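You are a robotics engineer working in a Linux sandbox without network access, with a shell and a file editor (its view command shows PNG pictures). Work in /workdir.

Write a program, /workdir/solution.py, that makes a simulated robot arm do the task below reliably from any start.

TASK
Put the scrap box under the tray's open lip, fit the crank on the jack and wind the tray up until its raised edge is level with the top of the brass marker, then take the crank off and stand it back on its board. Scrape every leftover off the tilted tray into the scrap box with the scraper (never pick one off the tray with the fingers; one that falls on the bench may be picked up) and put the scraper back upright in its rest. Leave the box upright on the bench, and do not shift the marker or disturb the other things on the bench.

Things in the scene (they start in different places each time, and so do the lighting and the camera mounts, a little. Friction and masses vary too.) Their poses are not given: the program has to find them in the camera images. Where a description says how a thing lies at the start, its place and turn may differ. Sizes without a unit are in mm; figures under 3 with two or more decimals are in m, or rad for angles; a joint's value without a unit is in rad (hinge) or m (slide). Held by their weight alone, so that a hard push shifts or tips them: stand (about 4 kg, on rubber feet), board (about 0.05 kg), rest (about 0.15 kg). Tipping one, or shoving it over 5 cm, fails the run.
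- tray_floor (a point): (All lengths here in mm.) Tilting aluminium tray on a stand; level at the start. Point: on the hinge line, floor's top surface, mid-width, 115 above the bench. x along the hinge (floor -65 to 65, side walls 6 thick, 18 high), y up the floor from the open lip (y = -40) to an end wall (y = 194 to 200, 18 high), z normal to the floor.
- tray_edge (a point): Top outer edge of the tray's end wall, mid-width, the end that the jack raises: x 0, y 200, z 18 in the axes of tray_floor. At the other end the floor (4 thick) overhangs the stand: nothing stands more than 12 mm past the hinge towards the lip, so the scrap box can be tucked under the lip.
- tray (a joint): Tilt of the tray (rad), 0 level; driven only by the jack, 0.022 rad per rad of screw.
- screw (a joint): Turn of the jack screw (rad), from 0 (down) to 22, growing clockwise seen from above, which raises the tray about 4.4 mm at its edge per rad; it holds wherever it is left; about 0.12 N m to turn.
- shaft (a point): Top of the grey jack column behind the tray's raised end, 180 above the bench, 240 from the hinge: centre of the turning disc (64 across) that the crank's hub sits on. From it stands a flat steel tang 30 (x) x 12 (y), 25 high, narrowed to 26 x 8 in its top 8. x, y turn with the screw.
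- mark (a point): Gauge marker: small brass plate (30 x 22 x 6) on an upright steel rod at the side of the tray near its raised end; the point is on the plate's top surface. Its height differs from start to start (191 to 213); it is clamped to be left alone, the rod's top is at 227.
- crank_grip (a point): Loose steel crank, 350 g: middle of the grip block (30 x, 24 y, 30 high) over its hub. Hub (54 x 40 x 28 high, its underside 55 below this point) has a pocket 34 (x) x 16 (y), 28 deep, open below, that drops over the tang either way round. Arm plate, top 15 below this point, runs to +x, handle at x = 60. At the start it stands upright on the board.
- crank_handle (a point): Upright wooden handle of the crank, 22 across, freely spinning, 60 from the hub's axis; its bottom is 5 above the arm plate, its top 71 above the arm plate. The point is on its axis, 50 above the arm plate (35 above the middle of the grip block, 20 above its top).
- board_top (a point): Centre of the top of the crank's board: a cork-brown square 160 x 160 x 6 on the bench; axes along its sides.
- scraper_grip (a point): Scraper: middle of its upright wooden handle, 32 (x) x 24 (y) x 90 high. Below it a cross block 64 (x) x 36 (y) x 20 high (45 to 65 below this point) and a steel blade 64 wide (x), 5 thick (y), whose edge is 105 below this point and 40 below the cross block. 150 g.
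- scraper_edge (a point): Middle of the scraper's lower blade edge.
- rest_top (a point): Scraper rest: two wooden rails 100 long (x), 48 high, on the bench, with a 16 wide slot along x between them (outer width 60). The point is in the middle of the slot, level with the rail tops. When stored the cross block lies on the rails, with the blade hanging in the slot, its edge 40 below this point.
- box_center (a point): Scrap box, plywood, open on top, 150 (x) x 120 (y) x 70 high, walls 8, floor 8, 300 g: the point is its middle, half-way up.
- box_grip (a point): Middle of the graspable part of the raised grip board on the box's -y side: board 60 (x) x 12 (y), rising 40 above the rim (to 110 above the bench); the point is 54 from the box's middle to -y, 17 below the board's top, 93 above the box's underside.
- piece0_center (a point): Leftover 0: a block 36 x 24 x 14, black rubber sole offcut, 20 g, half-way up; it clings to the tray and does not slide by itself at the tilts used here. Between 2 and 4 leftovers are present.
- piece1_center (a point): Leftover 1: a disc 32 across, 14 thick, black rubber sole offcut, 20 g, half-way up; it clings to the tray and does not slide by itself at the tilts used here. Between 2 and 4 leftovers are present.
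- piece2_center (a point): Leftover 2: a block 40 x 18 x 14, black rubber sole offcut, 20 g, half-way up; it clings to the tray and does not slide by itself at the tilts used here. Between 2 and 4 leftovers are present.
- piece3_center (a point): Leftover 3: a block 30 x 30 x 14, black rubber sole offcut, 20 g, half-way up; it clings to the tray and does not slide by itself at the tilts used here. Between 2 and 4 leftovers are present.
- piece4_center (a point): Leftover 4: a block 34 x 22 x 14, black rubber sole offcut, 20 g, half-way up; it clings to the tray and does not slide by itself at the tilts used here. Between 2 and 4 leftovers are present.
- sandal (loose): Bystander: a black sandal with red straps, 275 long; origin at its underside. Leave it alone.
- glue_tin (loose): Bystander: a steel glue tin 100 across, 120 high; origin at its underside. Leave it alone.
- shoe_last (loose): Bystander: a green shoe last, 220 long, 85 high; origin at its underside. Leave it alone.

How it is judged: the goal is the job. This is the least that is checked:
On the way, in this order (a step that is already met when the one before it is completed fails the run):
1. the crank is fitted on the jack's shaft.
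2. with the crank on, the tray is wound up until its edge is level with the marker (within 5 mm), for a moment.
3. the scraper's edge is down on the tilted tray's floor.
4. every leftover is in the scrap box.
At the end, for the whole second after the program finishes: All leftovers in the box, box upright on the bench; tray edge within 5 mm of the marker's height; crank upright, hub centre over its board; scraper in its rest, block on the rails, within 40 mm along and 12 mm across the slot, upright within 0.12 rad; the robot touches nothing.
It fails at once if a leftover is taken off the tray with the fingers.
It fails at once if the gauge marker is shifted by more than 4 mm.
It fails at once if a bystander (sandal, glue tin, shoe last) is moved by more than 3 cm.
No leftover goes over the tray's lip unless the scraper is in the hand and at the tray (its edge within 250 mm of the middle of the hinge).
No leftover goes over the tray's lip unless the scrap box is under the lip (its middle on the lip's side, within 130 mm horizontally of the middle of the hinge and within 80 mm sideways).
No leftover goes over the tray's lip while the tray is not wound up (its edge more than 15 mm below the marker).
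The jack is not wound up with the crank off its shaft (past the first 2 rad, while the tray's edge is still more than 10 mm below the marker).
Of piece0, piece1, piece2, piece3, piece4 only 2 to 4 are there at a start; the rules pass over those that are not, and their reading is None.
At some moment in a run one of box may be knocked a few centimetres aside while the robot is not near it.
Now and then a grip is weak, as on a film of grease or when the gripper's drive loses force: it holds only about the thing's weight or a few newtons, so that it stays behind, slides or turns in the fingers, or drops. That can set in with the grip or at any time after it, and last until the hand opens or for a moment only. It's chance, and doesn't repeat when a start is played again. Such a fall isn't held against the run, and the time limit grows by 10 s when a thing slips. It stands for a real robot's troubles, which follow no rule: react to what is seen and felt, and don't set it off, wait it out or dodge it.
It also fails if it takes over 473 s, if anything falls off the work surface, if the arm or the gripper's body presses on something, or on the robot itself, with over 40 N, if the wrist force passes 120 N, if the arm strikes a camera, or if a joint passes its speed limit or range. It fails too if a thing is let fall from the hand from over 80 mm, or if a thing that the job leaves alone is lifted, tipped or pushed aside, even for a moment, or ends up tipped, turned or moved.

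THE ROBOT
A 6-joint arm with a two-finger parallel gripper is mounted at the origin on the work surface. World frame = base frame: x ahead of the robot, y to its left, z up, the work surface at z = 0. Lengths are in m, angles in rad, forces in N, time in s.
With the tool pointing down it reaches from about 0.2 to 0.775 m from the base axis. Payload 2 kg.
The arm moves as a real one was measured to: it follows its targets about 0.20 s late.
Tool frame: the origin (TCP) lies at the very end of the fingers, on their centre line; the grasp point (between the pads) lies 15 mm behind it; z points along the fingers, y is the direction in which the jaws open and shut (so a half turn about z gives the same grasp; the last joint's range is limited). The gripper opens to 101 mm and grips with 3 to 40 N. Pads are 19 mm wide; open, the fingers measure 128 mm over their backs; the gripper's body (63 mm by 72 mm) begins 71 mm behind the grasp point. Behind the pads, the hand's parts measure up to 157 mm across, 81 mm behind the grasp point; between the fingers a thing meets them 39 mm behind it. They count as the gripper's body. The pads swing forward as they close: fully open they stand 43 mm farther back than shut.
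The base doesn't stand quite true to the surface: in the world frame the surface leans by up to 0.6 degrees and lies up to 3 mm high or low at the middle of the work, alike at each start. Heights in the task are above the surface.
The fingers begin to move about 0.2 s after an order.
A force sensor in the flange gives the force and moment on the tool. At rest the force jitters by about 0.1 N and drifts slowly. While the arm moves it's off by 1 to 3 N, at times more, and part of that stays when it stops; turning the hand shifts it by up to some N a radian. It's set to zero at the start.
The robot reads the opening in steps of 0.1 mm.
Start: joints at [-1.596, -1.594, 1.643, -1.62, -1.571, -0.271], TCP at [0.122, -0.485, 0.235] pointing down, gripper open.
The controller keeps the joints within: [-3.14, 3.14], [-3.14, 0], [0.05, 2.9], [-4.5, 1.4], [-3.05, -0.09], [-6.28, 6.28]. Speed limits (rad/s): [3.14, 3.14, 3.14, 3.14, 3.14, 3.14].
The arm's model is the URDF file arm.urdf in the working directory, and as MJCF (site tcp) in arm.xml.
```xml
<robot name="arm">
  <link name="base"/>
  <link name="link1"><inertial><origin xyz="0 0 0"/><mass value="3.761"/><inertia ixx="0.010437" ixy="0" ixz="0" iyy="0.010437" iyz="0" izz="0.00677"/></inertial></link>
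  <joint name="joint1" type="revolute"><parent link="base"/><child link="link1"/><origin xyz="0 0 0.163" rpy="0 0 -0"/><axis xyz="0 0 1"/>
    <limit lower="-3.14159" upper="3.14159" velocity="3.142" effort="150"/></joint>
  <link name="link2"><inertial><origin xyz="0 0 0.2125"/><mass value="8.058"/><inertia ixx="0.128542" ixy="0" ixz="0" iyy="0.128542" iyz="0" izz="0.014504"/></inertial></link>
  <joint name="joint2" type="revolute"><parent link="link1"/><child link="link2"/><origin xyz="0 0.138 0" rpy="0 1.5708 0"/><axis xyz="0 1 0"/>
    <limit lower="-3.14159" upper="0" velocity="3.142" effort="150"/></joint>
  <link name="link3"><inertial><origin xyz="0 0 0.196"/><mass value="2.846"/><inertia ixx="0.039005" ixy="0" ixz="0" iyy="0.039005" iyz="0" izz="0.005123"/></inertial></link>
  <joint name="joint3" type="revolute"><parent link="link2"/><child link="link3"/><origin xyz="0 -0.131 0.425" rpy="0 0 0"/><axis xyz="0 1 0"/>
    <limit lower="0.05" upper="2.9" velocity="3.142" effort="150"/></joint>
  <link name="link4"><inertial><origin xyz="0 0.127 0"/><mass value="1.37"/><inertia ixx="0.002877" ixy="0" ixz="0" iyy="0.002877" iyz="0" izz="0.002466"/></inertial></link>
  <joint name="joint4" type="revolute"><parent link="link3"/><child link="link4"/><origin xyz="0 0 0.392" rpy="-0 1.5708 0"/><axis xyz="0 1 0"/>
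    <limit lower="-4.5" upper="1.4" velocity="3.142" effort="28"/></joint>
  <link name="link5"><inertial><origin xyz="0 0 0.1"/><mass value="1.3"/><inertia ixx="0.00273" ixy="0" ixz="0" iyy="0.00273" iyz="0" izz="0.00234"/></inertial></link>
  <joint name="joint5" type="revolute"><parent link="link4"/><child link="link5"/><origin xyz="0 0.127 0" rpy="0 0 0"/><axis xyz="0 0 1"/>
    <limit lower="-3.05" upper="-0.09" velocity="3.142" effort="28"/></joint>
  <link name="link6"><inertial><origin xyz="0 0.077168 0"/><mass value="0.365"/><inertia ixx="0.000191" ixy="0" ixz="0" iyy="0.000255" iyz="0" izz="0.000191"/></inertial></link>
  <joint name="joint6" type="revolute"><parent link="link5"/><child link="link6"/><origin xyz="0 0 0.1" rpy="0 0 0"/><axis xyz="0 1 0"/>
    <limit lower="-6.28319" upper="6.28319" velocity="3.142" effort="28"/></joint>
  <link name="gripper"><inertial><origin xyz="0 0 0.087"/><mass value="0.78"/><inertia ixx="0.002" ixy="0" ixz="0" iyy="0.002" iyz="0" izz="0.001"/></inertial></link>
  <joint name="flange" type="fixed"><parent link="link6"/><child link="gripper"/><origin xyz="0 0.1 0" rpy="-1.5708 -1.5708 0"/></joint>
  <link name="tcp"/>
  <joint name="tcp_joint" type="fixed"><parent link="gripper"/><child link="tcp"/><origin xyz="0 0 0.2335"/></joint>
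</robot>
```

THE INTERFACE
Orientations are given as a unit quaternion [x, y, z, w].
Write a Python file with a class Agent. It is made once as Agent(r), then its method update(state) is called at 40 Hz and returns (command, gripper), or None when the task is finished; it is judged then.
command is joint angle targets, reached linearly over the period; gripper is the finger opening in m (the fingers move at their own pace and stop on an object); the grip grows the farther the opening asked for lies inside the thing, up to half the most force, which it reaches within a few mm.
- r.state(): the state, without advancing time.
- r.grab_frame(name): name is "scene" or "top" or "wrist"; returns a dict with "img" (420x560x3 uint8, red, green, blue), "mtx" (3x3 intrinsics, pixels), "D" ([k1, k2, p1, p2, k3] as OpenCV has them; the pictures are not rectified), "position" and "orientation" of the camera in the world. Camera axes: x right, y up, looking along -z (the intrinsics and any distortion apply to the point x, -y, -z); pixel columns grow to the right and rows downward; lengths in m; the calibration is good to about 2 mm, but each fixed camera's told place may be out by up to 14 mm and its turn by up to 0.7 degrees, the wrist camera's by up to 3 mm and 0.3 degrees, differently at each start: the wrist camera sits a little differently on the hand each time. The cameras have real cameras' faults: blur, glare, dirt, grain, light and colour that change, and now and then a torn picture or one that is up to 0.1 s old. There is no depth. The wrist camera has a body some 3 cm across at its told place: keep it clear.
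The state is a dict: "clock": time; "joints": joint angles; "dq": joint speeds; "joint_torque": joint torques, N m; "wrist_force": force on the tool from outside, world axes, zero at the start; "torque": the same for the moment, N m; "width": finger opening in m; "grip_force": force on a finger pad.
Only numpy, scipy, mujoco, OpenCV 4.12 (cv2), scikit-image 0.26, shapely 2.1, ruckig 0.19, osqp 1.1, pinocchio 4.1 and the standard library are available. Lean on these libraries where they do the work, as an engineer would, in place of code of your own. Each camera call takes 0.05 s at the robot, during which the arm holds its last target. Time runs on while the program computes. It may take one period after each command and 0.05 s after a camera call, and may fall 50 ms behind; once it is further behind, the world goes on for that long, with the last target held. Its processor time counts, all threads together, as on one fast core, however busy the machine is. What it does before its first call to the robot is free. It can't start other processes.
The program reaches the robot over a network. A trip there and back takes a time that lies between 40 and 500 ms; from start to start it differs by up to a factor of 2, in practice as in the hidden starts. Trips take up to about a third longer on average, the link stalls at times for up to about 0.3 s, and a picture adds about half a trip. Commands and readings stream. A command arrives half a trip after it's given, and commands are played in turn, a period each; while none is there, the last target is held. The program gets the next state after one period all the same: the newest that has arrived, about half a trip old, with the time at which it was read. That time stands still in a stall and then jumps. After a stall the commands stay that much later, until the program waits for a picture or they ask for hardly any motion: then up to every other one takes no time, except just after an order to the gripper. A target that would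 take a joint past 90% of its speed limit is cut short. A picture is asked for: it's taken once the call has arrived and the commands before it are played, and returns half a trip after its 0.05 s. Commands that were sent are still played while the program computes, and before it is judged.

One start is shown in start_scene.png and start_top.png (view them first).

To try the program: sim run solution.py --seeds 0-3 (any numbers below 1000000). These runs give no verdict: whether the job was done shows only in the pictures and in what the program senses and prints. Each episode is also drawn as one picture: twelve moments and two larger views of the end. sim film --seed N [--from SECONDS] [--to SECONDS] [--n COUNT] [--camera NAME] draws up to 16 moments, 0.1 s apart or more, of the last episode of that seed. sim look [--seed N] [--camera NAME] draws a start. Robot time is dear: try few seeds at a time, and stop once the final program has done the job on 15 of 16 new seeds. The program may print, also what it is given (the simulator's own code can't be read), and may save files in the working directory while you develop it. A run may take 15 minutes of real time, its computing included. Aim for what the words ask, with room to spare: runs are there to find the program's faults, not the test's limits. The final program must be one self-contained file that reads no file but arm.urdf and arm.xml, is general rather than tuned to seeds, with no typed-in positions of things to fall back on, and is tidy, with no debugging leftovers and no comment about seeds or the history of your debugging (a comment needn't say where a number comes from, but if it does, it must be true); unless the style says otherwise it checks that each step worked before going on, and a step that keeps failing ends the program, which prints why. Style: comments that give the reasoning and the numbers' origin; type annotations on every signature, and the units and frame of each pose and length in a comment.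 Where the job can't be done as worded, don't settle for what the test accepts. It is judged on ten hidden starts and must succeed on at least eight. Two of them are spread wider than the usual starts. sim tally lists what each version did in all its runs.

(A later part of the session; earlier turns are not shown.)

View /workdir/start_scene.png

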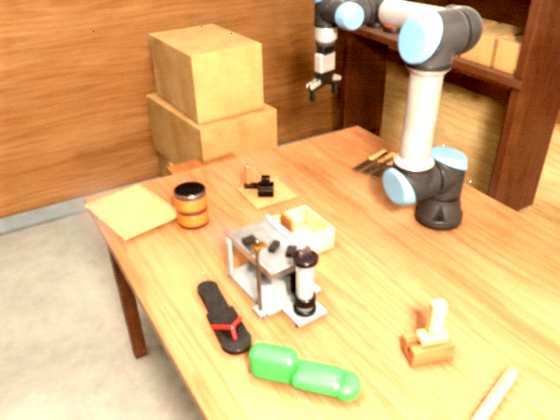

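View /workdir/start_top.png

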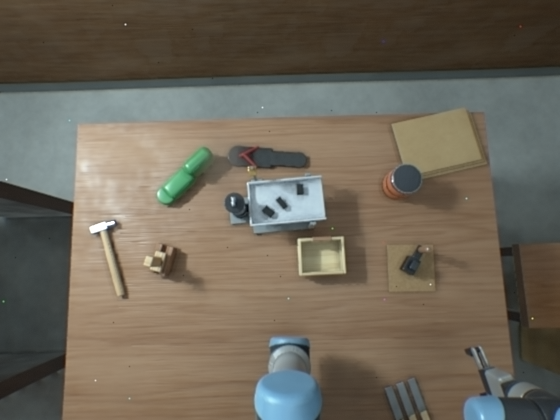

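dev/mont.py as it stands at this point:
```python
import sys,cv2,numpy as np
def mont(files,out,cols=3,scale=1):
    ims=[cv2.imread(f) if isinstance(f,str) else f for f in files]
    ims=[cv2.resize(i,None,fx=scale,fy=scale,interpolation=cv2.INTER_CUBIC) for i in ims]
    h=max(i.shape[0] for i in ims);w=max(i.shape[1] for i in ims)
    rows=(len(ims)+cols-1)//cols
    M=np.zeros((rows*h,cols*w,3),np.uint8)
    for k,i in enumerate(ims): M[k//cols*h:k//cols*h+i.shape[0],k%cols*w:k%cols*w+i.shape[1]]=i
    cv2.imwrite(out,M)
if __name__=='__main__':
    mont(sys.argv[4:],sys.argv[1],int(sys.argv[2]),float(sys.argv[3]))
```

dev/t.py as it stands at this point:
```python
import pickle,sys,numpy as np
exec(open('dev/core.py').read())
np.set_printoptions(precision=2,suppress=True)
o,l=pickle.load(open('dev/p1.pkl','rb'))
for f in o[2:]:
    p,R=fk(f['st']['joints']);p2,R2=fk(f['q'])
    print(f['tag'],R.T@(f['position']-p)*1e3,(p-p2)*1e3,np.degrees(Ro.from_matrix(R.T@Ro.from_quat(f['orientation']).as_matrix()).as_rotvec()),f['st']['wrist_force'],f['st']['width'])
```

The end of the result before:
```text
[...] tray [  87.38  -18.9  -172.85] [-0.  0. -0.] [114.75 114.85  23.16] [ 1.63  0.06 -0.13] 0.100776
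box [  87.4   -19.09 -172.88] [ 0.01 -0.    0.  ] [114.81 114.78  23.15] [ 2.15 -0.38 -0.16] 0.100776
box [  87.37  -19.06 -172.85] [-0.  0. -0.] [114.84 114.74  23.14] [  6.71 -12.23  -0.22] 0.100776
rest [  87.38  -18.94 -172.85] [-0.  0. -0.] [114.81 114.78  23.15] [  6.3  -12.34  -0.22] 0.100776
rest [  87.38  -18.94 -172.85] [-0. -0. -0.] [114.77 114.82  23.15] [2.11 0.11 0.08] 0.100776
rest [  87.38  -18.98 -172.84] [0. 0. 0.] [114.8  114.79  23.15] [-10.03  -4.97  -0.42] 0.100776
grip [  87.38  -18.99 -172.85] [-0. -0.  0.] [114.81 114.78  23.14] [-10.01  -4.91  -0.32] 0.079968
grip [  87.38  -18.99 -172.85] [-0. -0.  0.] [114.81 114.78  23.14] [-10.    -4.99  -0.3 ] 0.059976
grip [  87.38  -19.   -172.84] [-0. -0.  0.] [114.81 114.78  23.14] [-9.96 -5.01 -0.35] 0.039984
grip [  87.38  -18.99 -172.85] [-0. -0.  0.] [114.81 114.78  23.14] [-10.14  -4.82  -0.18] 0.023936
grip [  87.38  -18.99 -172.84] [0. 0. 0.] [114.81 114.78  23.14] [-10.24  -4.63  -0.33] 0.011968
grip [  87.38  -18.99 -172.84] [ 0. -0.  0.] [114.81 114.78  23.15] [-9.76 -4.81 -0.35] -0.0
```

```bash
cd /workdir; cat > src/c_vision.py <<'E'
# ---------------------------------------------------------------------------- vision

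# How far a fit may move a thing: 1 sigma of shift (m) and turn (rad) in its own axes; 0 is fixed.
ON_BENCH = (0.02, 0.02, 0.003, 0, 0, 0.3)
STAND_FREE = (0.02, 0.02, 0.003, 0.005, 0.005, 0.3)  # the bench leans by up to 0.01
ANY_WAY = (0.02, 0.02, 0.02, 0.3, 0.3, 0.3)
IN_FINGERS = (0.01, 0.0003, 0.01, 0.003, 0.3, 0.003)  # jaws along y leave x, z and the turn about y
MOUNT_FREE = (0.002, 0.002, 0.002, 0.003, 0.003, 0.003)  # the stated 3 mm and 0.3 degrees
EDGE_HALF = 7.0  # colour slope (levels per pixel) that counts as half an edge; wood grain is 2 to 4


@dataclass
class View:
    """One undistorted wrist picture."""
    image: Array  # float32, red, green, blue
    matrix: Array  # intrinsics, pixels
    camera: Pose  # as told, with OpenCV's axes
    hand: Pose
    width: float  # finger opening, m


def make_view(frame: dict[str, Any], hand: Pose, width: float) -> View:
    camera = pose(frame["position"], Rotation.from_quat(frame["orientation"]).as_rotvec())
    clean = cv2.medianBlur(np.ascontiguousarray(frame["img"]), 3)  # drops hot pixels and grain
    grid = cv2.initUndistortRectifyMap(frame["mtx"], frame["D"], None, frame["mtx"],
                                       clean.shape[1::-1], cv2.CV_32FC1)
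    image = cv2.GaussianBlur(sample(clean.astype(np.float32), np.dstack(grid)), (0, 0), 0.7)
    return View(image, frame["mtx"], camera @ pose(rotvec=(np.pi, 0, 0)), hand, width)


def sample(image: Array, pixels: Array) -> Array:
    """Image values at an (n, m, 2) array of column, row positions."""
    return cv2.remap(image, pixels.astype(np.float32), None, cv2.INTER_LINEAR,
                     borderMode=cv2.BORDER_REPLICATE)


def project(matrix: Array, points: Array) -> Array:
    """Pixels of points (m) given in the camera's frame."""
    return points[..., :2] / np.maximum(points[..., 2:], MM) * matrix.diagonal()[:2] + matrix[:2, 2]


def in_frame(view: View, pixels: Array, margin: float = 6) -> Array:
    return np.all((pixels > margin) & (pixels < np.array(view.image.shape[1::-1]) - margin), axis=-1)


def edge_worth(slope: Array) -> Array:
    """0 to 1; levels off, so that many fair edges count for more than a few glaring ones."""
    return slope**2 / (slope**2 + EDGE_HALF**2)


@dataclass
class Match:
    """One thing's edge samples in one view, and the picture's edges nearest to them."""
    name: str
    view: View
    points: Array  # m, thing's frame
    normals: Array  # unit, in the picture
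    found: Array  # pixels along the normals
    weights: Array
    worth: Array  # how much of an edge the picture has right at each sample


class Scene:
    """Where the things are believed to be, and the fitting of that belief to pictures."""

    def __init__(self) -> None:
        self.twin = Twin()
        self.local: dict[str, Pose] = {"mount": np.eye(4)}  # in the parent's frame
        self.parent: dict[str, str] = {"tray": "stand", "tang": "stand", "marker": "stand"}

    def world(self, name: str, hand: Pose | None = None) -> Pose:
        parent = self.parent.get(name)
        if parent is None:
            return self.local[name].copy()
        return (hand if parent == "hand" else self.world(parent)) @ self.local[name]

    def put(self, name: str, where: Pose, parent: str | None = None) -> None:
        """Record a thing's pose: in the world, or in the tool frame if parent is "hand"."""
        self.local[name] = where
        self.parent.pop(name, None)
        if parent:
            self.parent[name] = parent

    def camera(self, view: View) -> Pose:
        """The told camera pose, corrected for how the camera really sits on the hand."""
        return view.camera @ self.local["mount"]

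    def arrange(self, hand: Pose, width: float) -> None:
        self.twin.arrange({n: self.world(n, hand) for n in self.local if n in SHAPES}, hand, width)

    def pixels(self, view: View, name: str, points: Array) -> Array:
        """Pixels of points (m) given in a thing's frame."""
        to_camera = inv(self.camera(view)) @ self.world(name, view.hand)
        return project(view.matrix, apply(to_camera, points))

    def match(self, view: View, name: str, reach: float) -> Match | None:
        """Pair a thing's visible edge samples with picture edges about reach pixels off at most."""
        where, eye = self.world(name, view.hand), self.camera(view)[:3, 3]
        outlines = [outline_samples(s, apply(inv(where), eye), SPACING[name])
                    for s in SHAPES[name] if s.is_round]
        points, tangents = map(np.vstack, zip(CREASES[name], *outlines))
        pixels = self.pixels(view, name, points)
        along = self.pixels(view, name, points + tangents * MM) - pixels
        length = np.linalg.norm(along, axis=1)
        keep = in_frame(view, pixels) & (length > 0.25 * length.max())  # end-on edges say nothing
        keep &= self.twin.in_sight(eye, apply(where, points))
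        if keep.sum() < 8:
            return None
        points, pixels, along = points[keep], pixels[keep], along[keep] / length[keep, None]
        normals = along[:, ::-1] * (1, -1)
        steps = np.arange(-int(4 * reach) - 4, int(4 * reach) + 5) / 2
        line = pixels[:, None] + steps[:, None] * normals[:, None]
        profile = sum(sample(view.image, line + k * along[:, None]) for k in (-1.5, 0, 1.5)) / 3
        slope = np.linalg.norm(profile[:, 2:] - profile[:, :-2], axis=2)
        before, here, after, steps = slope[:, :-2], slope[:, 1:-1], slope[:, 2:], steps[2:-2]
        peaks = edge_worth(here) * ((here >= before) & (here > after))
        rated = peaks * np.exp(-0.5 * (steps / reach) ** 2)
        best = np.arange(len(points)), rated.argmax(axis=1)
        bend = np.minimum(before[best] - 2 * here[best] + after[best], -1e-6)
        offset = steps[best[1]] + np.clip((before[best] - after[best]) / (4 * bend), -0.25, 0.25)
        worth = (peaks * np.exp(-0.5 * (steps / 1.2) ** 2)).max(axis=1)
        found = np.sum(pixels * normals, axis=1) + offset
        return Match(name, view, points, normals, found, peaks[best], worth)

    def matches(self, views: Sequence[View], names: Iterable[str], reach: float) -> list[Match]:
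        out = []
        for view in views:
            self.arrange(view.hand, view.width)
            out += [m for name in names if (m := self.match(view, name, reach))]
        return out

    def support(self, views: Sequence[View], names: Iterable[str]) -> float:
        """Share (0 to 1) of the things' visible edges that the pictures bear out."""
        found = self.matches(views, names, 1.5)
        return float(np.concatenate([m.worth for m in found]).mean()) if found else 0.0

    def fit(self, views: Sequence[View], free: dict[str, Sequence[float]],
            reaches: Sequence[float] = (5, 4, 3, 2, 2, 1.5, 1.5), also: Sequence[str] = ()) -> float:
        """Move the free things onto the pictures' edges and return their support.

        Each round pairs the edges anew, within a shrinking reach (pixels), and takes one robust
        Gauss-Newton step. Things in `also` are matched too, but only move with their parents.
        """
        names = [n for n in free if n in SHAPES] + list(also)
        sigma = np.array(list(free.values()), float)
        start = [self.local[n] for n in free]
        x = np.zeros(np.count_nonzero(sigma))  # in sigmas

        def misses(at: Array, pairs: Sequence[Match]) -> Array:
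            change = np.zeros_like(sigma)
            change[sigma > 0] = at * sigma[sigma > 0]
            for name, first, d in zip(free, start, change):
                self.local[name] = first @ pose(d[:3], d[3:])
            return np.concatenate([np.sum(self.pixels(m.view, m.name, m.points) * m.normals, axis=1)
                                   - m.found for m in pairs])

        for reach in reaches:
            pairs = self.matches(views, names, reach)
            if not pairs:
                return 0.0
            miss = misses(x, pairs)
            jac = np.array([misses(x + 1e-3 * e, pairs) - miss for e in np.eye(len(x))]).T / 1e-3
            # Neighbouring samples share their errors, so about four count as one measurement.
            trust, step = np.concatenate([m.weights for m in pairs]) / 4, np.zeros_like(x)
            for _ in range(4):
                weighted = jac.T * (trust / (1 + ((miss + jac @ step) / (0.6 * reach)) ** 2))
                step = -np.linalg.solve(weighted @ jac + np.eye(len(x)), weighted @ miss + x)
            x += step
            misses(x, pairs)
        return self.support(views, names)

    def top_edges(self, views: Sequence[View], xs: Array, ys: Array, z: float, bins: int) -> Array:
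        """Evidence, per direction, for level edges at height z over the world grid xs, ys (m)."""
        grid = np.dstack([*np.meshgrid(xs, ys, indexing="ij"), np.full((len(xs), len(ys)), z)])
        total, seen = np.zeros((bins, *grid.shape[:2]), np.float32), np.zeros(grid.shape[:2], np.float32)
        for view in views:
            pixels = project(view.matrix, apply(inv(self.camera(view)), grid))
            valid = in_frame(view, pixels) & (sample(self.hand_mask(view), pixels) == 0)
            flat = sample(view.image, pixels)
            dx, dy = (cv2.Sobel(flat, -1, *order, scale=1 / 8) for order in ((0, 1), (1, 0)))
            xx, yy, xy = (np.einsum("ijk,ijk->ij", a, b) for a, b in ((dx, dx), (dy, dy), (dx, dy)))
            worth = edge_worth(np.sqrt(xx + yy) / 1.5) * valid  # a grid cell spans about 1.5 pixels
            across = np.arctan2(2 * xy, xx - yy)  # twice the direction of the colour's slope
            cos, sin = worth * np.cos(across), worth * np.sin(across)
            for k in range(bins):  # edges that run the wrong way count against
                total[k] -= cos * np.cos(2 * np.pi * k / bins) + sin * np.sin(2 * np.pi * k / bins)
            seen += valid
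        return total / np.maximum(seen, 1)

    def hand_mask(self, view: View) -> Array:
        """1 where the hand fills the picture."""
        mask = np.zeros(view.image.shape[:2], np.uint8)
        self.arrange(view.hand, view.width)
        for name in HAND_PARTS:
            origin = self.twin.data.body(name).xpos
            for s in SHAPES[name]:
                corners = s.centre + s.half * np.array(list(product((-1, 1), repeat=3)))
                corners[:, 2] = np.maximum(corners[:, 2], -0.14)  # keep in front of the lens
                in_camera = apply(inv(self.camera(view)), origin + corners @ view.hand[:3, :3].T)
                hull = cv2.convexHull(project(view.matrix, in_camera).astype(np.int32))
                cv2.fillConvexPoly(mask, hull, 1)
        return cv2.dilate(mask, np.ones((9, 9), np.uint8))

    def candidates(self, views: Sequence[View], parts: dict[str, Pose], area: Sequence[float],
                   count: int) -> list[Pose]:
        """The likeliest places of an assembly (part poses in its frame, origin on the bench).

        Its level edges that show from above are slid and turned over the area (x0, x1, y0, y1;
        m, world), in pictures rectified to each edge's own height.
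        """
        cell, bins, pad = 3 * MM, 16, 90  # pad: cells, the largest assembly's radius
        self.twin.arrange(parts, pose((0, 0, -10)), 0)
        points = np.vstack([apply(p, CREASES[n][0]) for n, p in parts.items()])
        tangents = np.vstack([CREASES[n][1] @ p[:3, :3].T for n, p in parts.items()])
        keep = (np.abs(tangents[:, 2]) < 0.5) & self.twin.in_sight(np.array([0, 0, 3.0]), points)
        keep = np.flatnonzero(keep)[::max(1, keep.sum() // 110)]
        points, heading = points[keep], np.arctan2(tangents[keep, 1], tangents[keep, 0])
        pad = int(np.linalg.norm(points[:, :2], axis=1).max() / cell) + 2
        xs, ys = (np.arange(lo - pad * cell, hi + pad * cell, cell) for lo, hi in (area[:2], area[2:]))
        levels = np.round(points[:, 2] / (8 * MM))
        maps = {k: self.top_edges(views, xs, ys, points[levels == k, 2].mean(), bins) for k in set(levels)}
        yaws = np.linspace(-np.pi, np.pi, int(np.clip(3.2 * pad, 60, 180)), endpoint=False)
        nx, ny = len(xs) - 2 * pad, len(ys) - 2 * pad
        score = np.zeros((len(yaws), nx, ny), np.float32)
        for sheet, yaw in zip(score, yaws):
            cells = np.round(apply(pose(rotvec=(0, 0, yaw)), points)[:, :2] / cell).astype(int) + pad
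            directions = np.round((heading + yaw) / np.pi * bins).astype(int) % bins
            for level, k, (i, j) in zip(levels, directions, cells):
                sheet += maps[level][k, i:i + nx, j:j + ny]
        peaks = np.argwhere(score == maximum_filter(score, (5, 7, 7), mode=("wrap", "nearest", "nearest")))
        peaks = peaks[np.argsort(-score[tuple(peaks.T)])[:count]]
        return [pose((xs[i + pad], ys[j + pad], 0), (0, 0, yaws[k])) for k, i, j in peaks]


E
cat > dev/vis.py <<'E'
import pickle,sys,time,glob
src=''.join(open(f).read() for f in sorted(glob.glob('src/[a-c]_*.py')))
exec(compile(src,'src','exec'))
sys.path.insert(0,'dev');from mont import mont
np.set_printoptions(precision=2,suppress=True,linewidth=150)
cv2.setNumThreads(1)
_m=mujoco.MjModel.from_xml_path('arm.xml');_d=mujoco.MjData(_m)
def FK(q):
    _d.qpos[:]=q;mujoco.mj_kinematics(_m,_d);T=np.eye(4);T[:3,:3]=_d.site_xmat[0].reshape(3,3);T[:3,3]=_d.site_xpos[0];return T
def overlay(sc,v,names,scale=2,crop=None):
    I=cv2.resize(np.clip(v.image,0,255).astype(np.uint8)[...,::-1],None,fx=scale,fy=scale,interpolation=cv2.INTER_CUBIC);P=[]
    for m in sc.matches([v],names,1.5):
        px=(sc.pixels(v,m.name,m.points)+.5)*scale-.5;P.append(px)
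        for p,w in zip(px,m.worth): cv2.circle(I,(int(p[0]*8),int(p[1]*8)),9,(255,0,0) if w>.4 else (0,0,255),-1,cv2.LINE_AA,3)
    if crop and P:
        P=np.vstack(P);c=((P.min(0)+P.max(0))/2).astype(int);x=np.clip(c[0]-crop//2,0,I.shape[1]-crop);y=np.clip(c[1]-crop//2,0,I.shape[0]-crop);I=I[y:y+crop,x:x+crop]
    return I
def show(T): return np.r_[T[:3,3]*1e3,np.degrees(turn_of(T))]
E
cat > dev/t.py <<'E'
exec(open('dev/vis.py').read())
o,l=pickle.load(open('dev/p1.pkl','rb'))
V={}
for f in o[2:]: V.setdefault(f['tag'],[]).append(make_view(f,FK(f['st']['joints']),f['st']['width']))
sc=Scene();area=(.25,.8,-.5,.5)
for nm,parts in dict(stand={'stand':pose(),'tray':pose((0,0,.115))},box={'box':pose()},crank={'crank':pose((0,0,.006))},rest={'rest':pose(),'scraper':pose((0,0,.008))}).items():
    t=time.time();C=sc.candidates(V['survey'],parts,area,6);print(nm,time.time()-t);R=[]
    for c in C:
        t=time.time()
        sc.put(nm,c@parts[nm]);oth=[n for n in parts if n!=nm]
        for n in oth: sc.put(n,parts[n],nm)
        s=sc.fit(V['survey'],{nm:ON_BENCH},(3,2,2,1.5),oth);print('  ',show(c),show(sc.local[nm]),round(s,2),round(time.time()-t,2));R.append((s,sc.local[nm]))
    sc.local[nm]=max(R,key=lambda r:r[0])[1]
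sc.local['tang']=pose((0,.24,.18))
t=time.time();print(sc.fit(V['shaft']+V['mark']+V['tray']+V['survey'],{'stand':STAND_FREE,'mount':MOUNT_FREE,'tang':(0,0,0,0,0,.1)},also=['tray']),time.time()-t)
for n in('stand','mount','tang'):print(n,show(sc.local[n]))
sc.local['marker']=pose((.095,.17,.2));print(sc.fit(V['shaft']+V['mark']+V['tray'],{'marker':(.02,.02,.02,0,0,0)},(12,10,8,6,4,3,2,2)),show(sc.local['marker']))
print(sc.fit(V['crank'],{'crank':ON_BENCH}),show(sc.local['crank']))
print(sc.fit(V['box'],{'box':ON_BENCH}),show(sc.local['box']))
print(sc.fit(V['rest'],{'rest':ON_BENCH,'scraper':(.01,.004,0,0,0,.1)}),show(sc.local['rest']),show(sc.local['scraper']))
N=['stand','tray','tang','marker']
mont([overlay(sc,v,N,2,640) for v in V['shaft']+V['mark']+V['tray'][:1]]+[overlay(sc,v,['crank'],4,640) for v in V['crank']],'dev/m.png',3)
mont([overlay(sc,v,['box'],3,640) for v in V['box']]+[overlay(sc,v,['rest','scraper'],4,640) for v in V['rest']]+[np.clip(v.image[...,::-1]*(1-.5*sc.hand_mask(v)[...,None]),0,255).astype(np.uint8) for v in V['rest'][:1]+V['grip'][:6:2]],'dev/m2.png',3)
E
python dev/t.py
```

```text
stand 4.684600830078125
   [427.  61.   0.   0.   0. 176.] [425.1   60.89  -0.7    0.     0.   176.78] 0.24 0.05
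   [424.  -5.   0.   0.   0. 176.] [421.67  -4.72  -0.27   0.     0.   176.44] 0.24 0.05
   [616.  10.   0.   0.   0. 170.] [618.47  11.11  -1.34   0.     0.   169.34] 0.29 0.04
   [418. -92.   0.   0.   0.  -2.] [417.13 -92.48  -4.67   0.     0.    -2.96] 0.21 0.05
   [ 601. -140.    0.    0.    0.   -4.] [ 593.23 -141.94    3.16    0.      0.     -6.6 ] 0.37 0.04
   [ 415. -146.    0.    0.    0.   -2.] [ 415.93 -149.95   -5.2     0.      0.     -2.14] 0.23 0.05
box 1.0333952903747559
   [421.   -14.     0.     0.     0.    87.43] [422.4  -11.54   3.68   0.     0.    86.94] 0.35 0.04
   [418.   -14.     0.    -0.    -0.   -94.29] [420.07 -11.7    2.8   -0.    -0.   -93.5 ] 0.31 0.04
   [436.     7.     0.     0.     0.    -1.71] [437.95   3.26  -1.23   0.     0.    -3.03] 0.28 0.04
   [433.   -32.     0.     0.     0.   173.14] [436.13 -32.61  -2.09   0.     0.   175.34] 0.27 0.04
   [436.     7.     0.     0.     0.   176.57] [437.92   5.43  -0.52   0.     0.   177.38] 0.27 0.04
   [433.   -35.     0.     0.     0.    -5.14] [435.61 -36.05  -1.37   0.     0.    -3.95] 0.26 0.04
crank 0.8628785610198975
   [487.   349.     0.     0.     0.    15.18] [491.36 350.23   4.05   0.     0.    16.7 ] 0.47 0.03
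   [493.  -20.    0.    0.    0.   75.9] [492.91 -20.19   6.51   0.     0.    76.02] 0.23 0.03
   [670.   157.     0.     0.     0.    62.89] [671.59 149.5    5.73   0.     0.    60.69] 0.23 0.03
   [ 451.   -383.      0.      0.      0.     97.59] [ 448.05 -381.57    6.6     0.      0.     98.16] 0.27 0.03
   [478.   346.     0.     0.     0.    36.87] [479.57 345.32   6.76   0.     0.    31.53] 0.22 0.03
   [496.    -5.     0.     0.     0.   -88.92] [494.29  -3.35   4.85   0.     0.   -88.87] 0.21 0.03
rest 0.6247282028198242
   [ 424.   -323.      0.      0.      0.     13.43] [ 421.39 -320.82   -0.14    0.      0.     13.27] 0.42 0.05
   [ 424.   -323.      0.     -0.     -0.   -169.25] [ 421.39 -320.83   -0.21   -0.     -0.   -166.72] 0.42 0.05
   [535.   -74.     0.     0.     0.    83.28] [534.88 -75.26  -0.87   0.     0.    78.87] 0.15 0.06
   [535.  -74.    0.   -0.   -0.  -99.4] [ 534.23  -76.41   -1.38   -0.     -0.   -102.08] 0.15 0.05
   [487.   -11.     0.    -0.    -0.   -94.03] [485.98  -9.96   1.9   -0.    -0.   -94.57] 0.19 0.05
   [538.   -53.     0.     0.     0.    83.28] [539.04 -54.32  -2.15   0.     0.    82.98] 0.14 0.05
0.44216808798229795 0.3735082149505615
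stand [ 593.98 -141.63    3.51   -0.77    0.15   -8.35]
mount [-1.22 -2.33 -0.88 -0.13  0.14  0.44]
tang [  0.   240.   180.     0.     0.     1.22]
0.47893834722078865 [ 86.99 174.8  206.65   0.     0.     0.  ]
0.3829048748430898 [491.62 351.41   5.57   0.     0.    16.66]
0.330279583767074 [420.14  -7.01   3.04   0.     0.    87.29]
0.43238401088010114 [ 420.8  -321.97   -0.67    0.      0.     12.66] [-2.25  0.06  8.    0.    0.   -0.04]
```

View /workdir/dev/m.png

View /workdir/dev/m2.png

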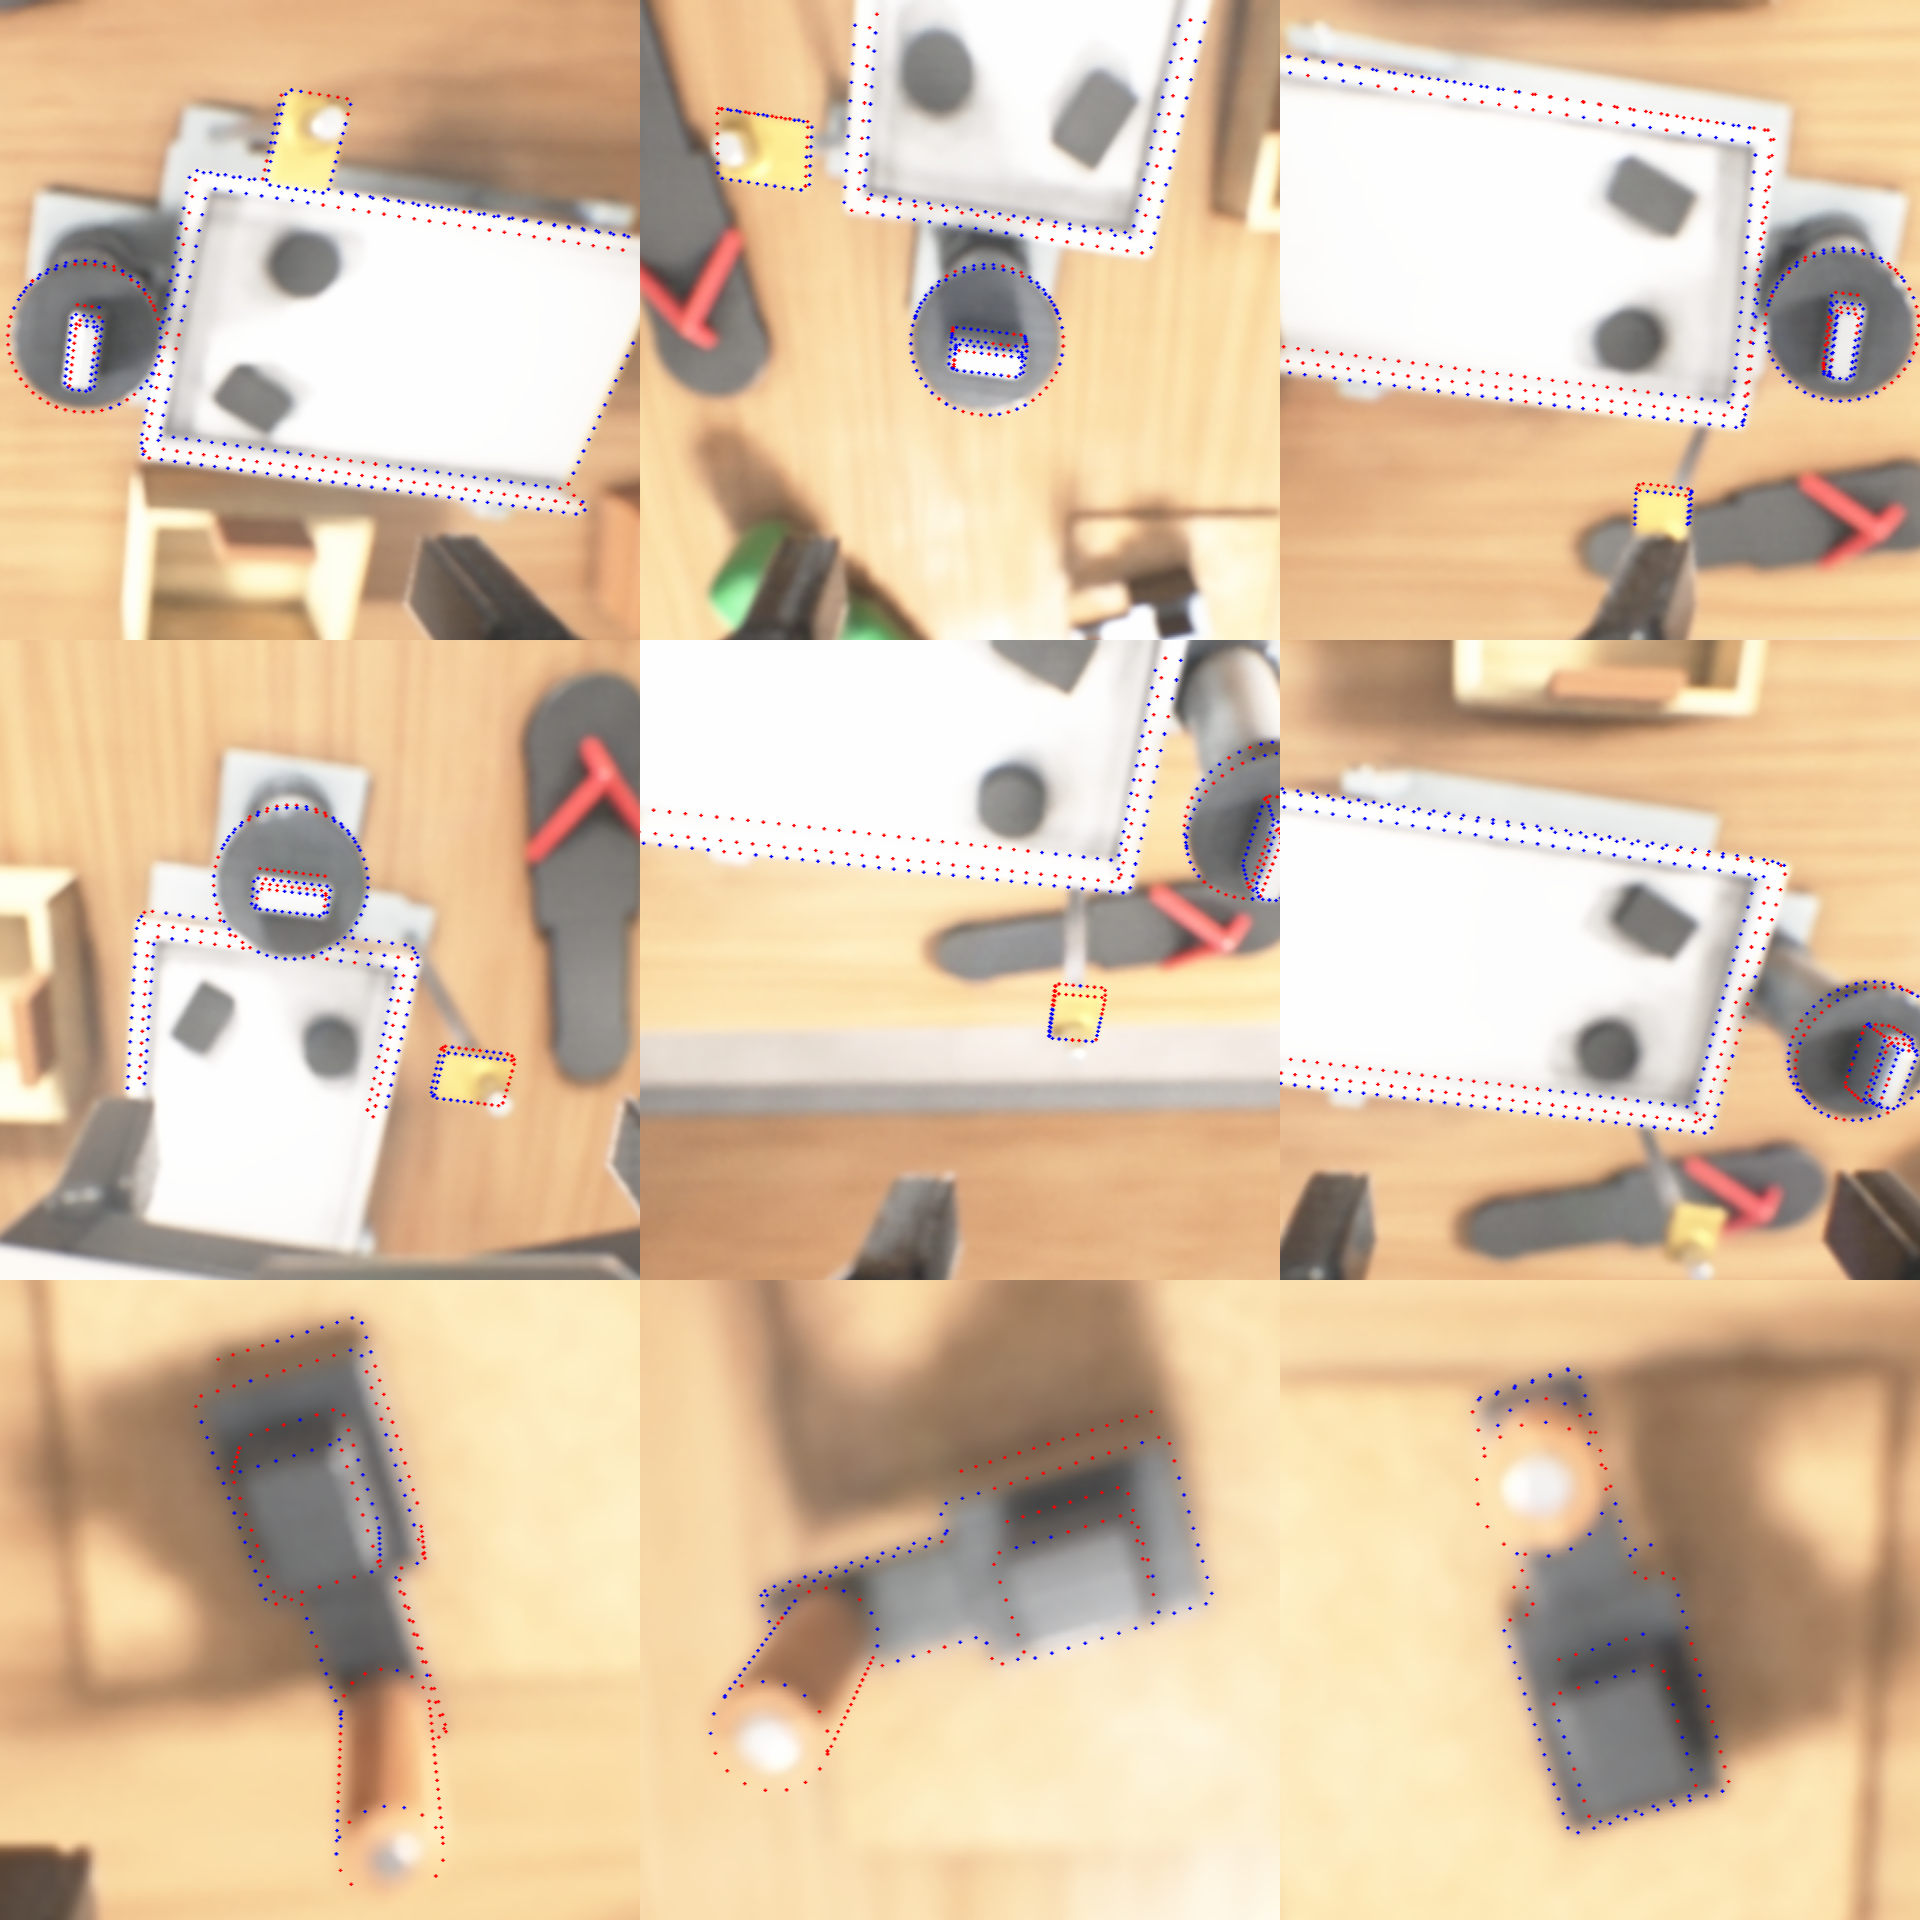

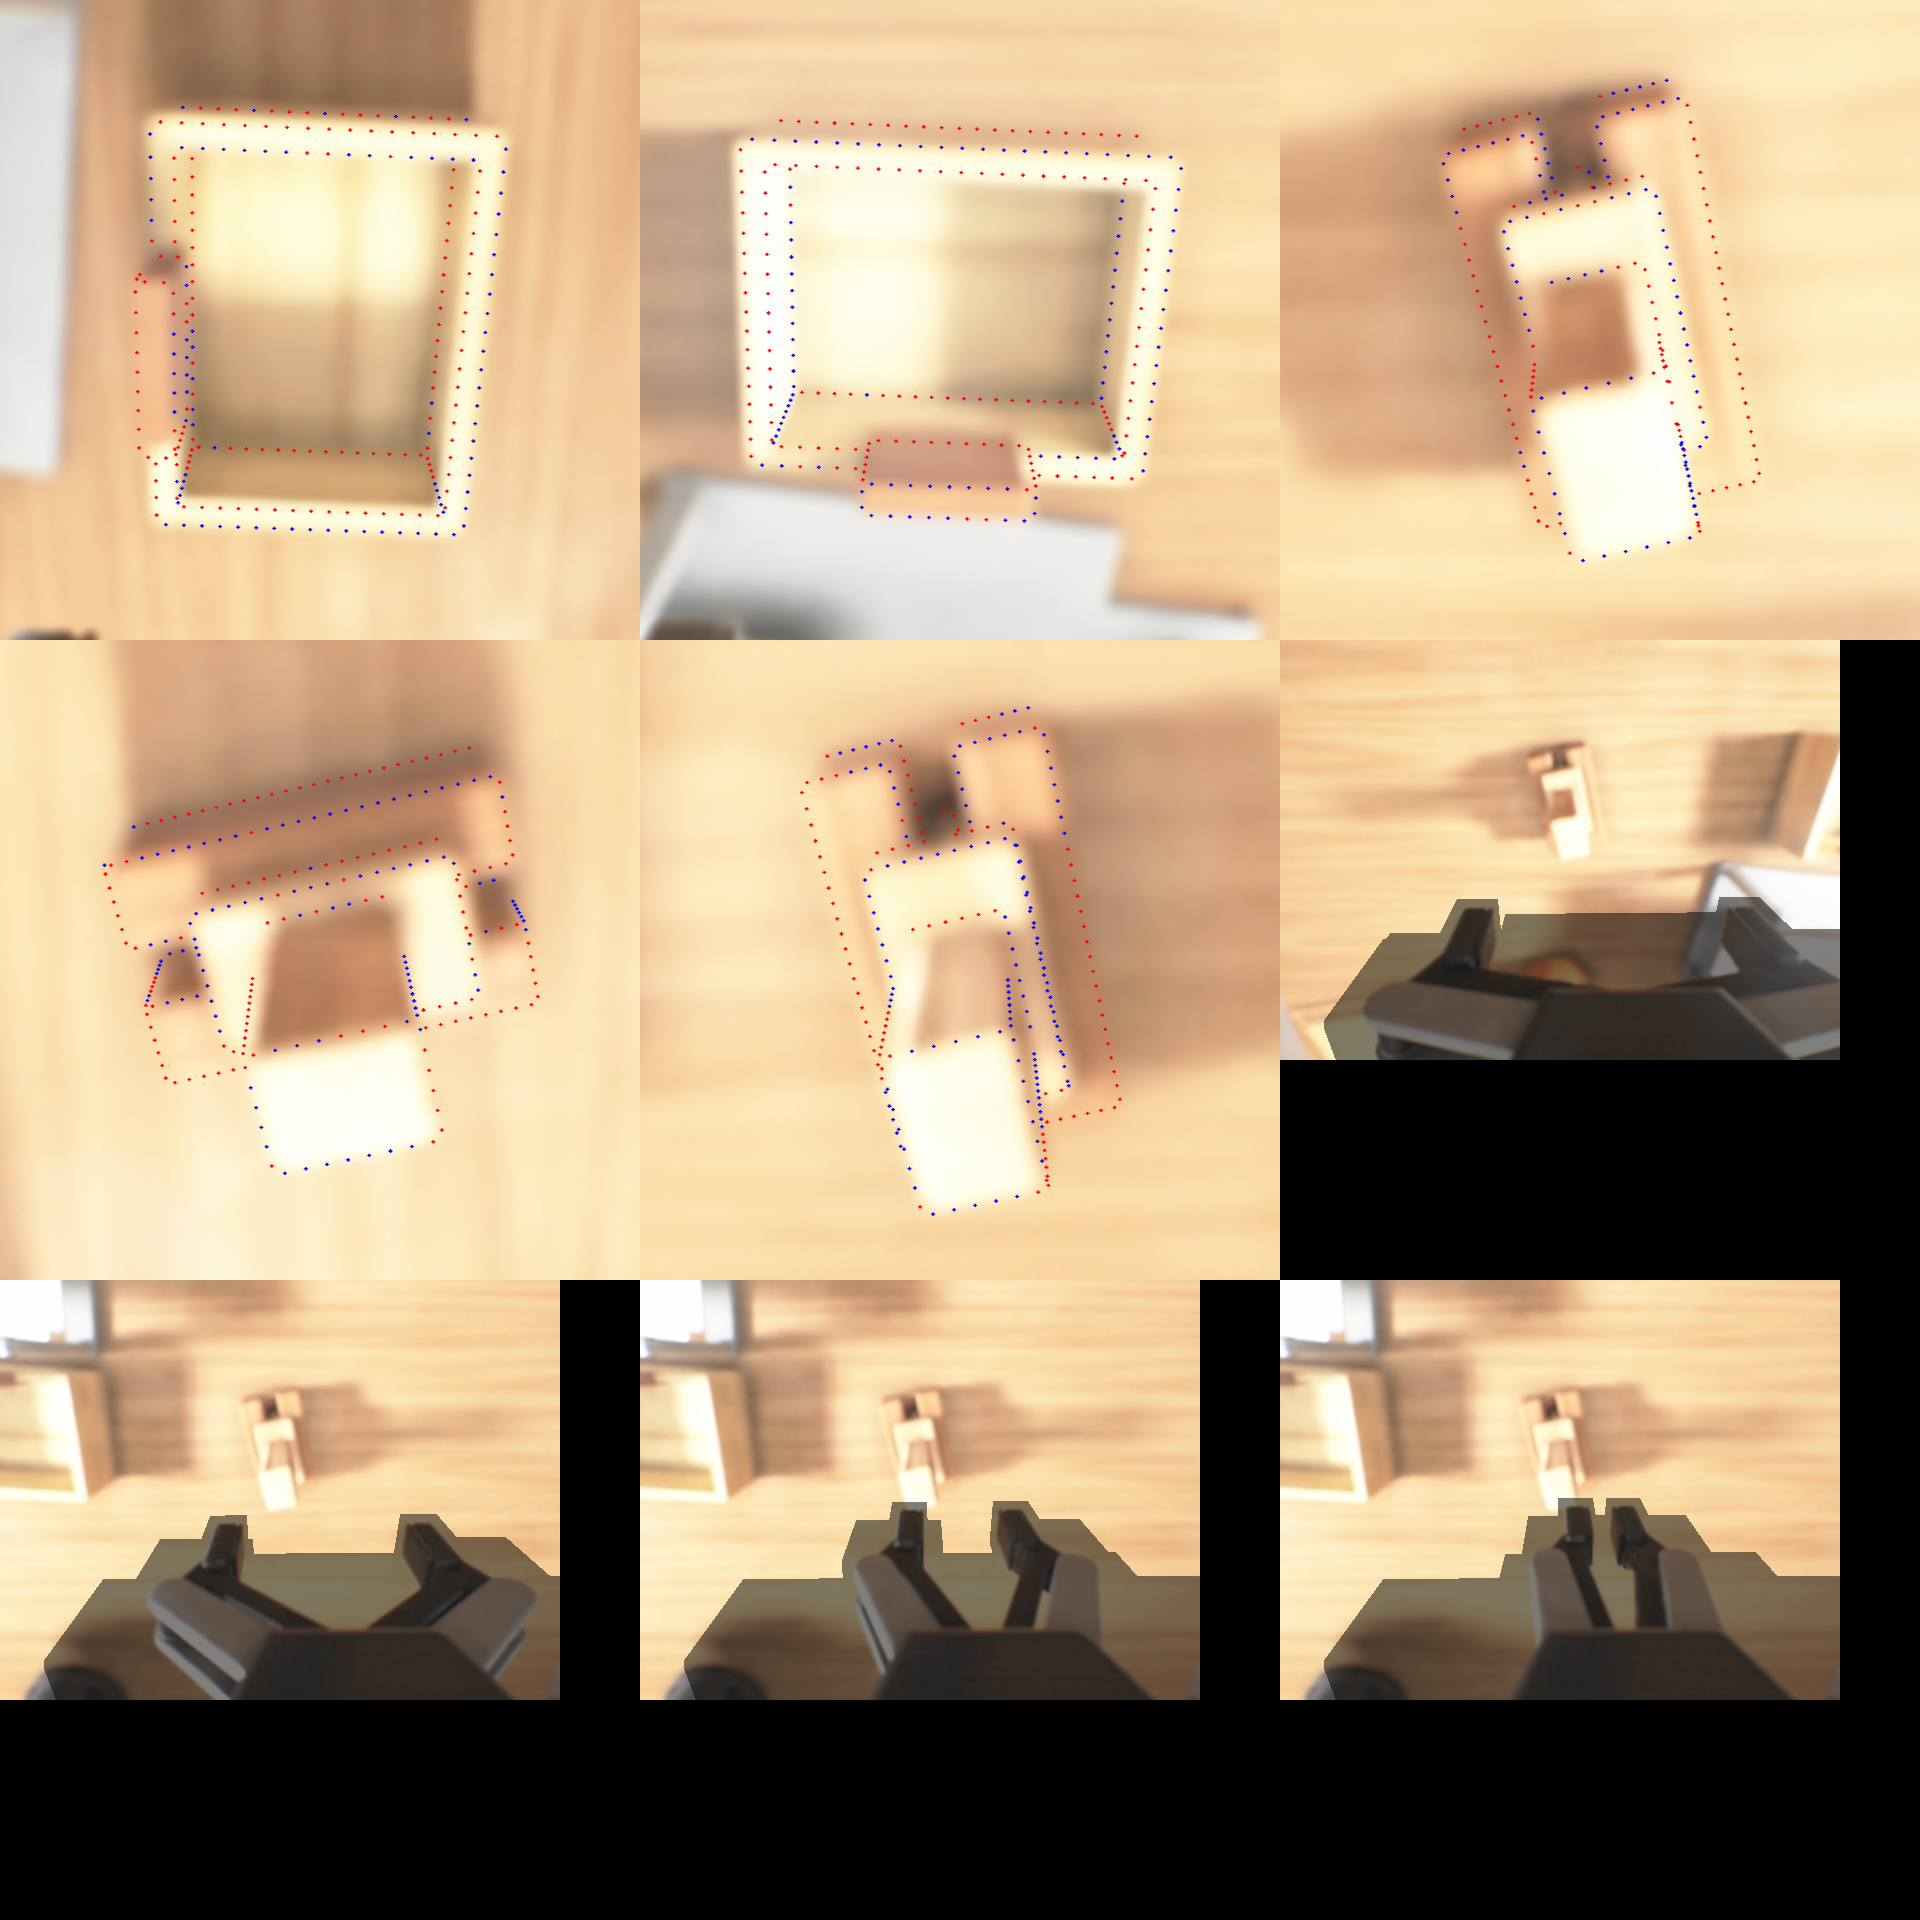

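```bash
cd /workdir; cat > dev/t2.py <<'E'
exec(open('dev/vis.py').read())
o,l=pickle.load(open('dev/p1.pkl','rb'))
np.set_printoptions(linewidth=200)
I=o[9]['img'].astype(int)
print(I[168:173,235:262].mean(0).round().T)
print(I[168:173,305:335].mean(0).round().T)
print(I[45:55,200:228].mean(0).round().T)
print(I[290:294,150:225].mean(0).round().T[1])
I=o[15]['img'].astype(int)
print(I[85:120,290:295].mean(1).round().T)
print(I[300:330,20:50].std((0,1)), I[10:20,400:430].std((0,1)))
E
python dev/t2.py
```

```text
[[244. 246. 249. 248. 250. 250. 251. 249. 250. 250. 250. 251. 248. 237. 207. 180. 155. 144. 144. 145. 148. 147. 149. 150. 149. 149. 148.]
 [208. 211. 216. 217. 219. 220. 221. 220. 221. 222. 221. 221. 215. 204. 177. 158. 142. 138. 143. 145. 148. 147. 149. 150. 150. 149. 148.]
 [159. 161. 165. 166. 169. 171. 172. 170. 170. 171. 170. 173. 170. 165. 148. 139. 132. 135. 142. 146. 150. 149. 151. 152. 152. 152. 151.]]
[[131. 137. 144. 148. 152. 155. 158. 160. 161. 161. 162. 162. 162. 161. 163. 164. 162. 182. 212. 239. 246. 249. 250. 250. 252. 253. 251. 251. 251. 249.]
 [132. 139. 146. 151. 155. 158. 160. 163. 164. 163. 163. 163. 164. 163. 164. 163. 156. 167. 188. 211. 217. 221. 222. 224. 225. 226. 223. 221. 220. 217.]
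 [137. 144. 152. 156. 160. 163. 165. 167. 168. 167. 167. 166. 166. 165. 166. 162. 151. 154. 163. 175. 172. 172. 171. 172. 173. 173. 171. 168. 166. 163.]]
[[243. 243. 242. 240. 236. 227. 215. 200. 186. 175. 165. 161. 159. 156. 155. 156. 156. 165. 197. 232. 254. 255. 255. 255. 255. 254. 253. 251.]
 [207. 206. 204. 201. 196. 187. 176. 163. 154. 146. 140. 138. 136. 134. 134. 133. 133. 142. 177. 217. 246. 253. 254. 255. 254. 254. 253. 250.]
 [159. 158. 158. 156. 153. 147. 140. 131. 126. 121. 117. 116. 116. 115. 114. 114. 113. 122. 159. 202. 236. 247. 252. 254. 254. 254. 252. 250.]]
[176. 164. 154. 151. 155. 161. 168. 176. 179. 191. 196. 204. 210. 216. 218. 224. 226. 228. 228. 224. 220. 210. 187. 164. 140. 116.  98.  86.  78.  71.  70.  69.  71.  69.  70.  71.  70.  77.  81.
  87.  94.  99. 104. 103. 103. 103.  97.  88.  84.  79.  77.  78.  76.  76.  82.  96. 111. 123. 140. 148. 153. 153. 154. 154. 155. 146. 132. 102.  84.  73.  75.  71.  74.  74.  76.]
[[143. 142. 141. 139. 135. 135. 132. 138. 149. 158. 172. 182. 208. 237. 253. 255. 255. 255. 255. 255. 255. 255. 255. 255. 255. 253. 252. 252. 253. 253. 253. 253. 254. 254. 254.]
 [108. 107. 107. 105. 102. 102.  98. 103. 113. 121. 131. 140. 167. 203. 229. 242. 249. 252. 253. 254. 254. 252. 251. 250. 247. 243. 239. 238. 238. 238. 238. 238. 240. 241. 242.]
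 [ 79.  79.  79.  78.  76.  76.  72.  75.  82.  87.  95. 100. 122. 154. 180. 198. 213. 223. 230. 233. 232. 228. 223. 218. 210. 200. 191. 186. 185. 184. 184. 185. 187. 189. 192.]]
[50.58 36.31 27.37] [4.11 6.67 6.04]
```

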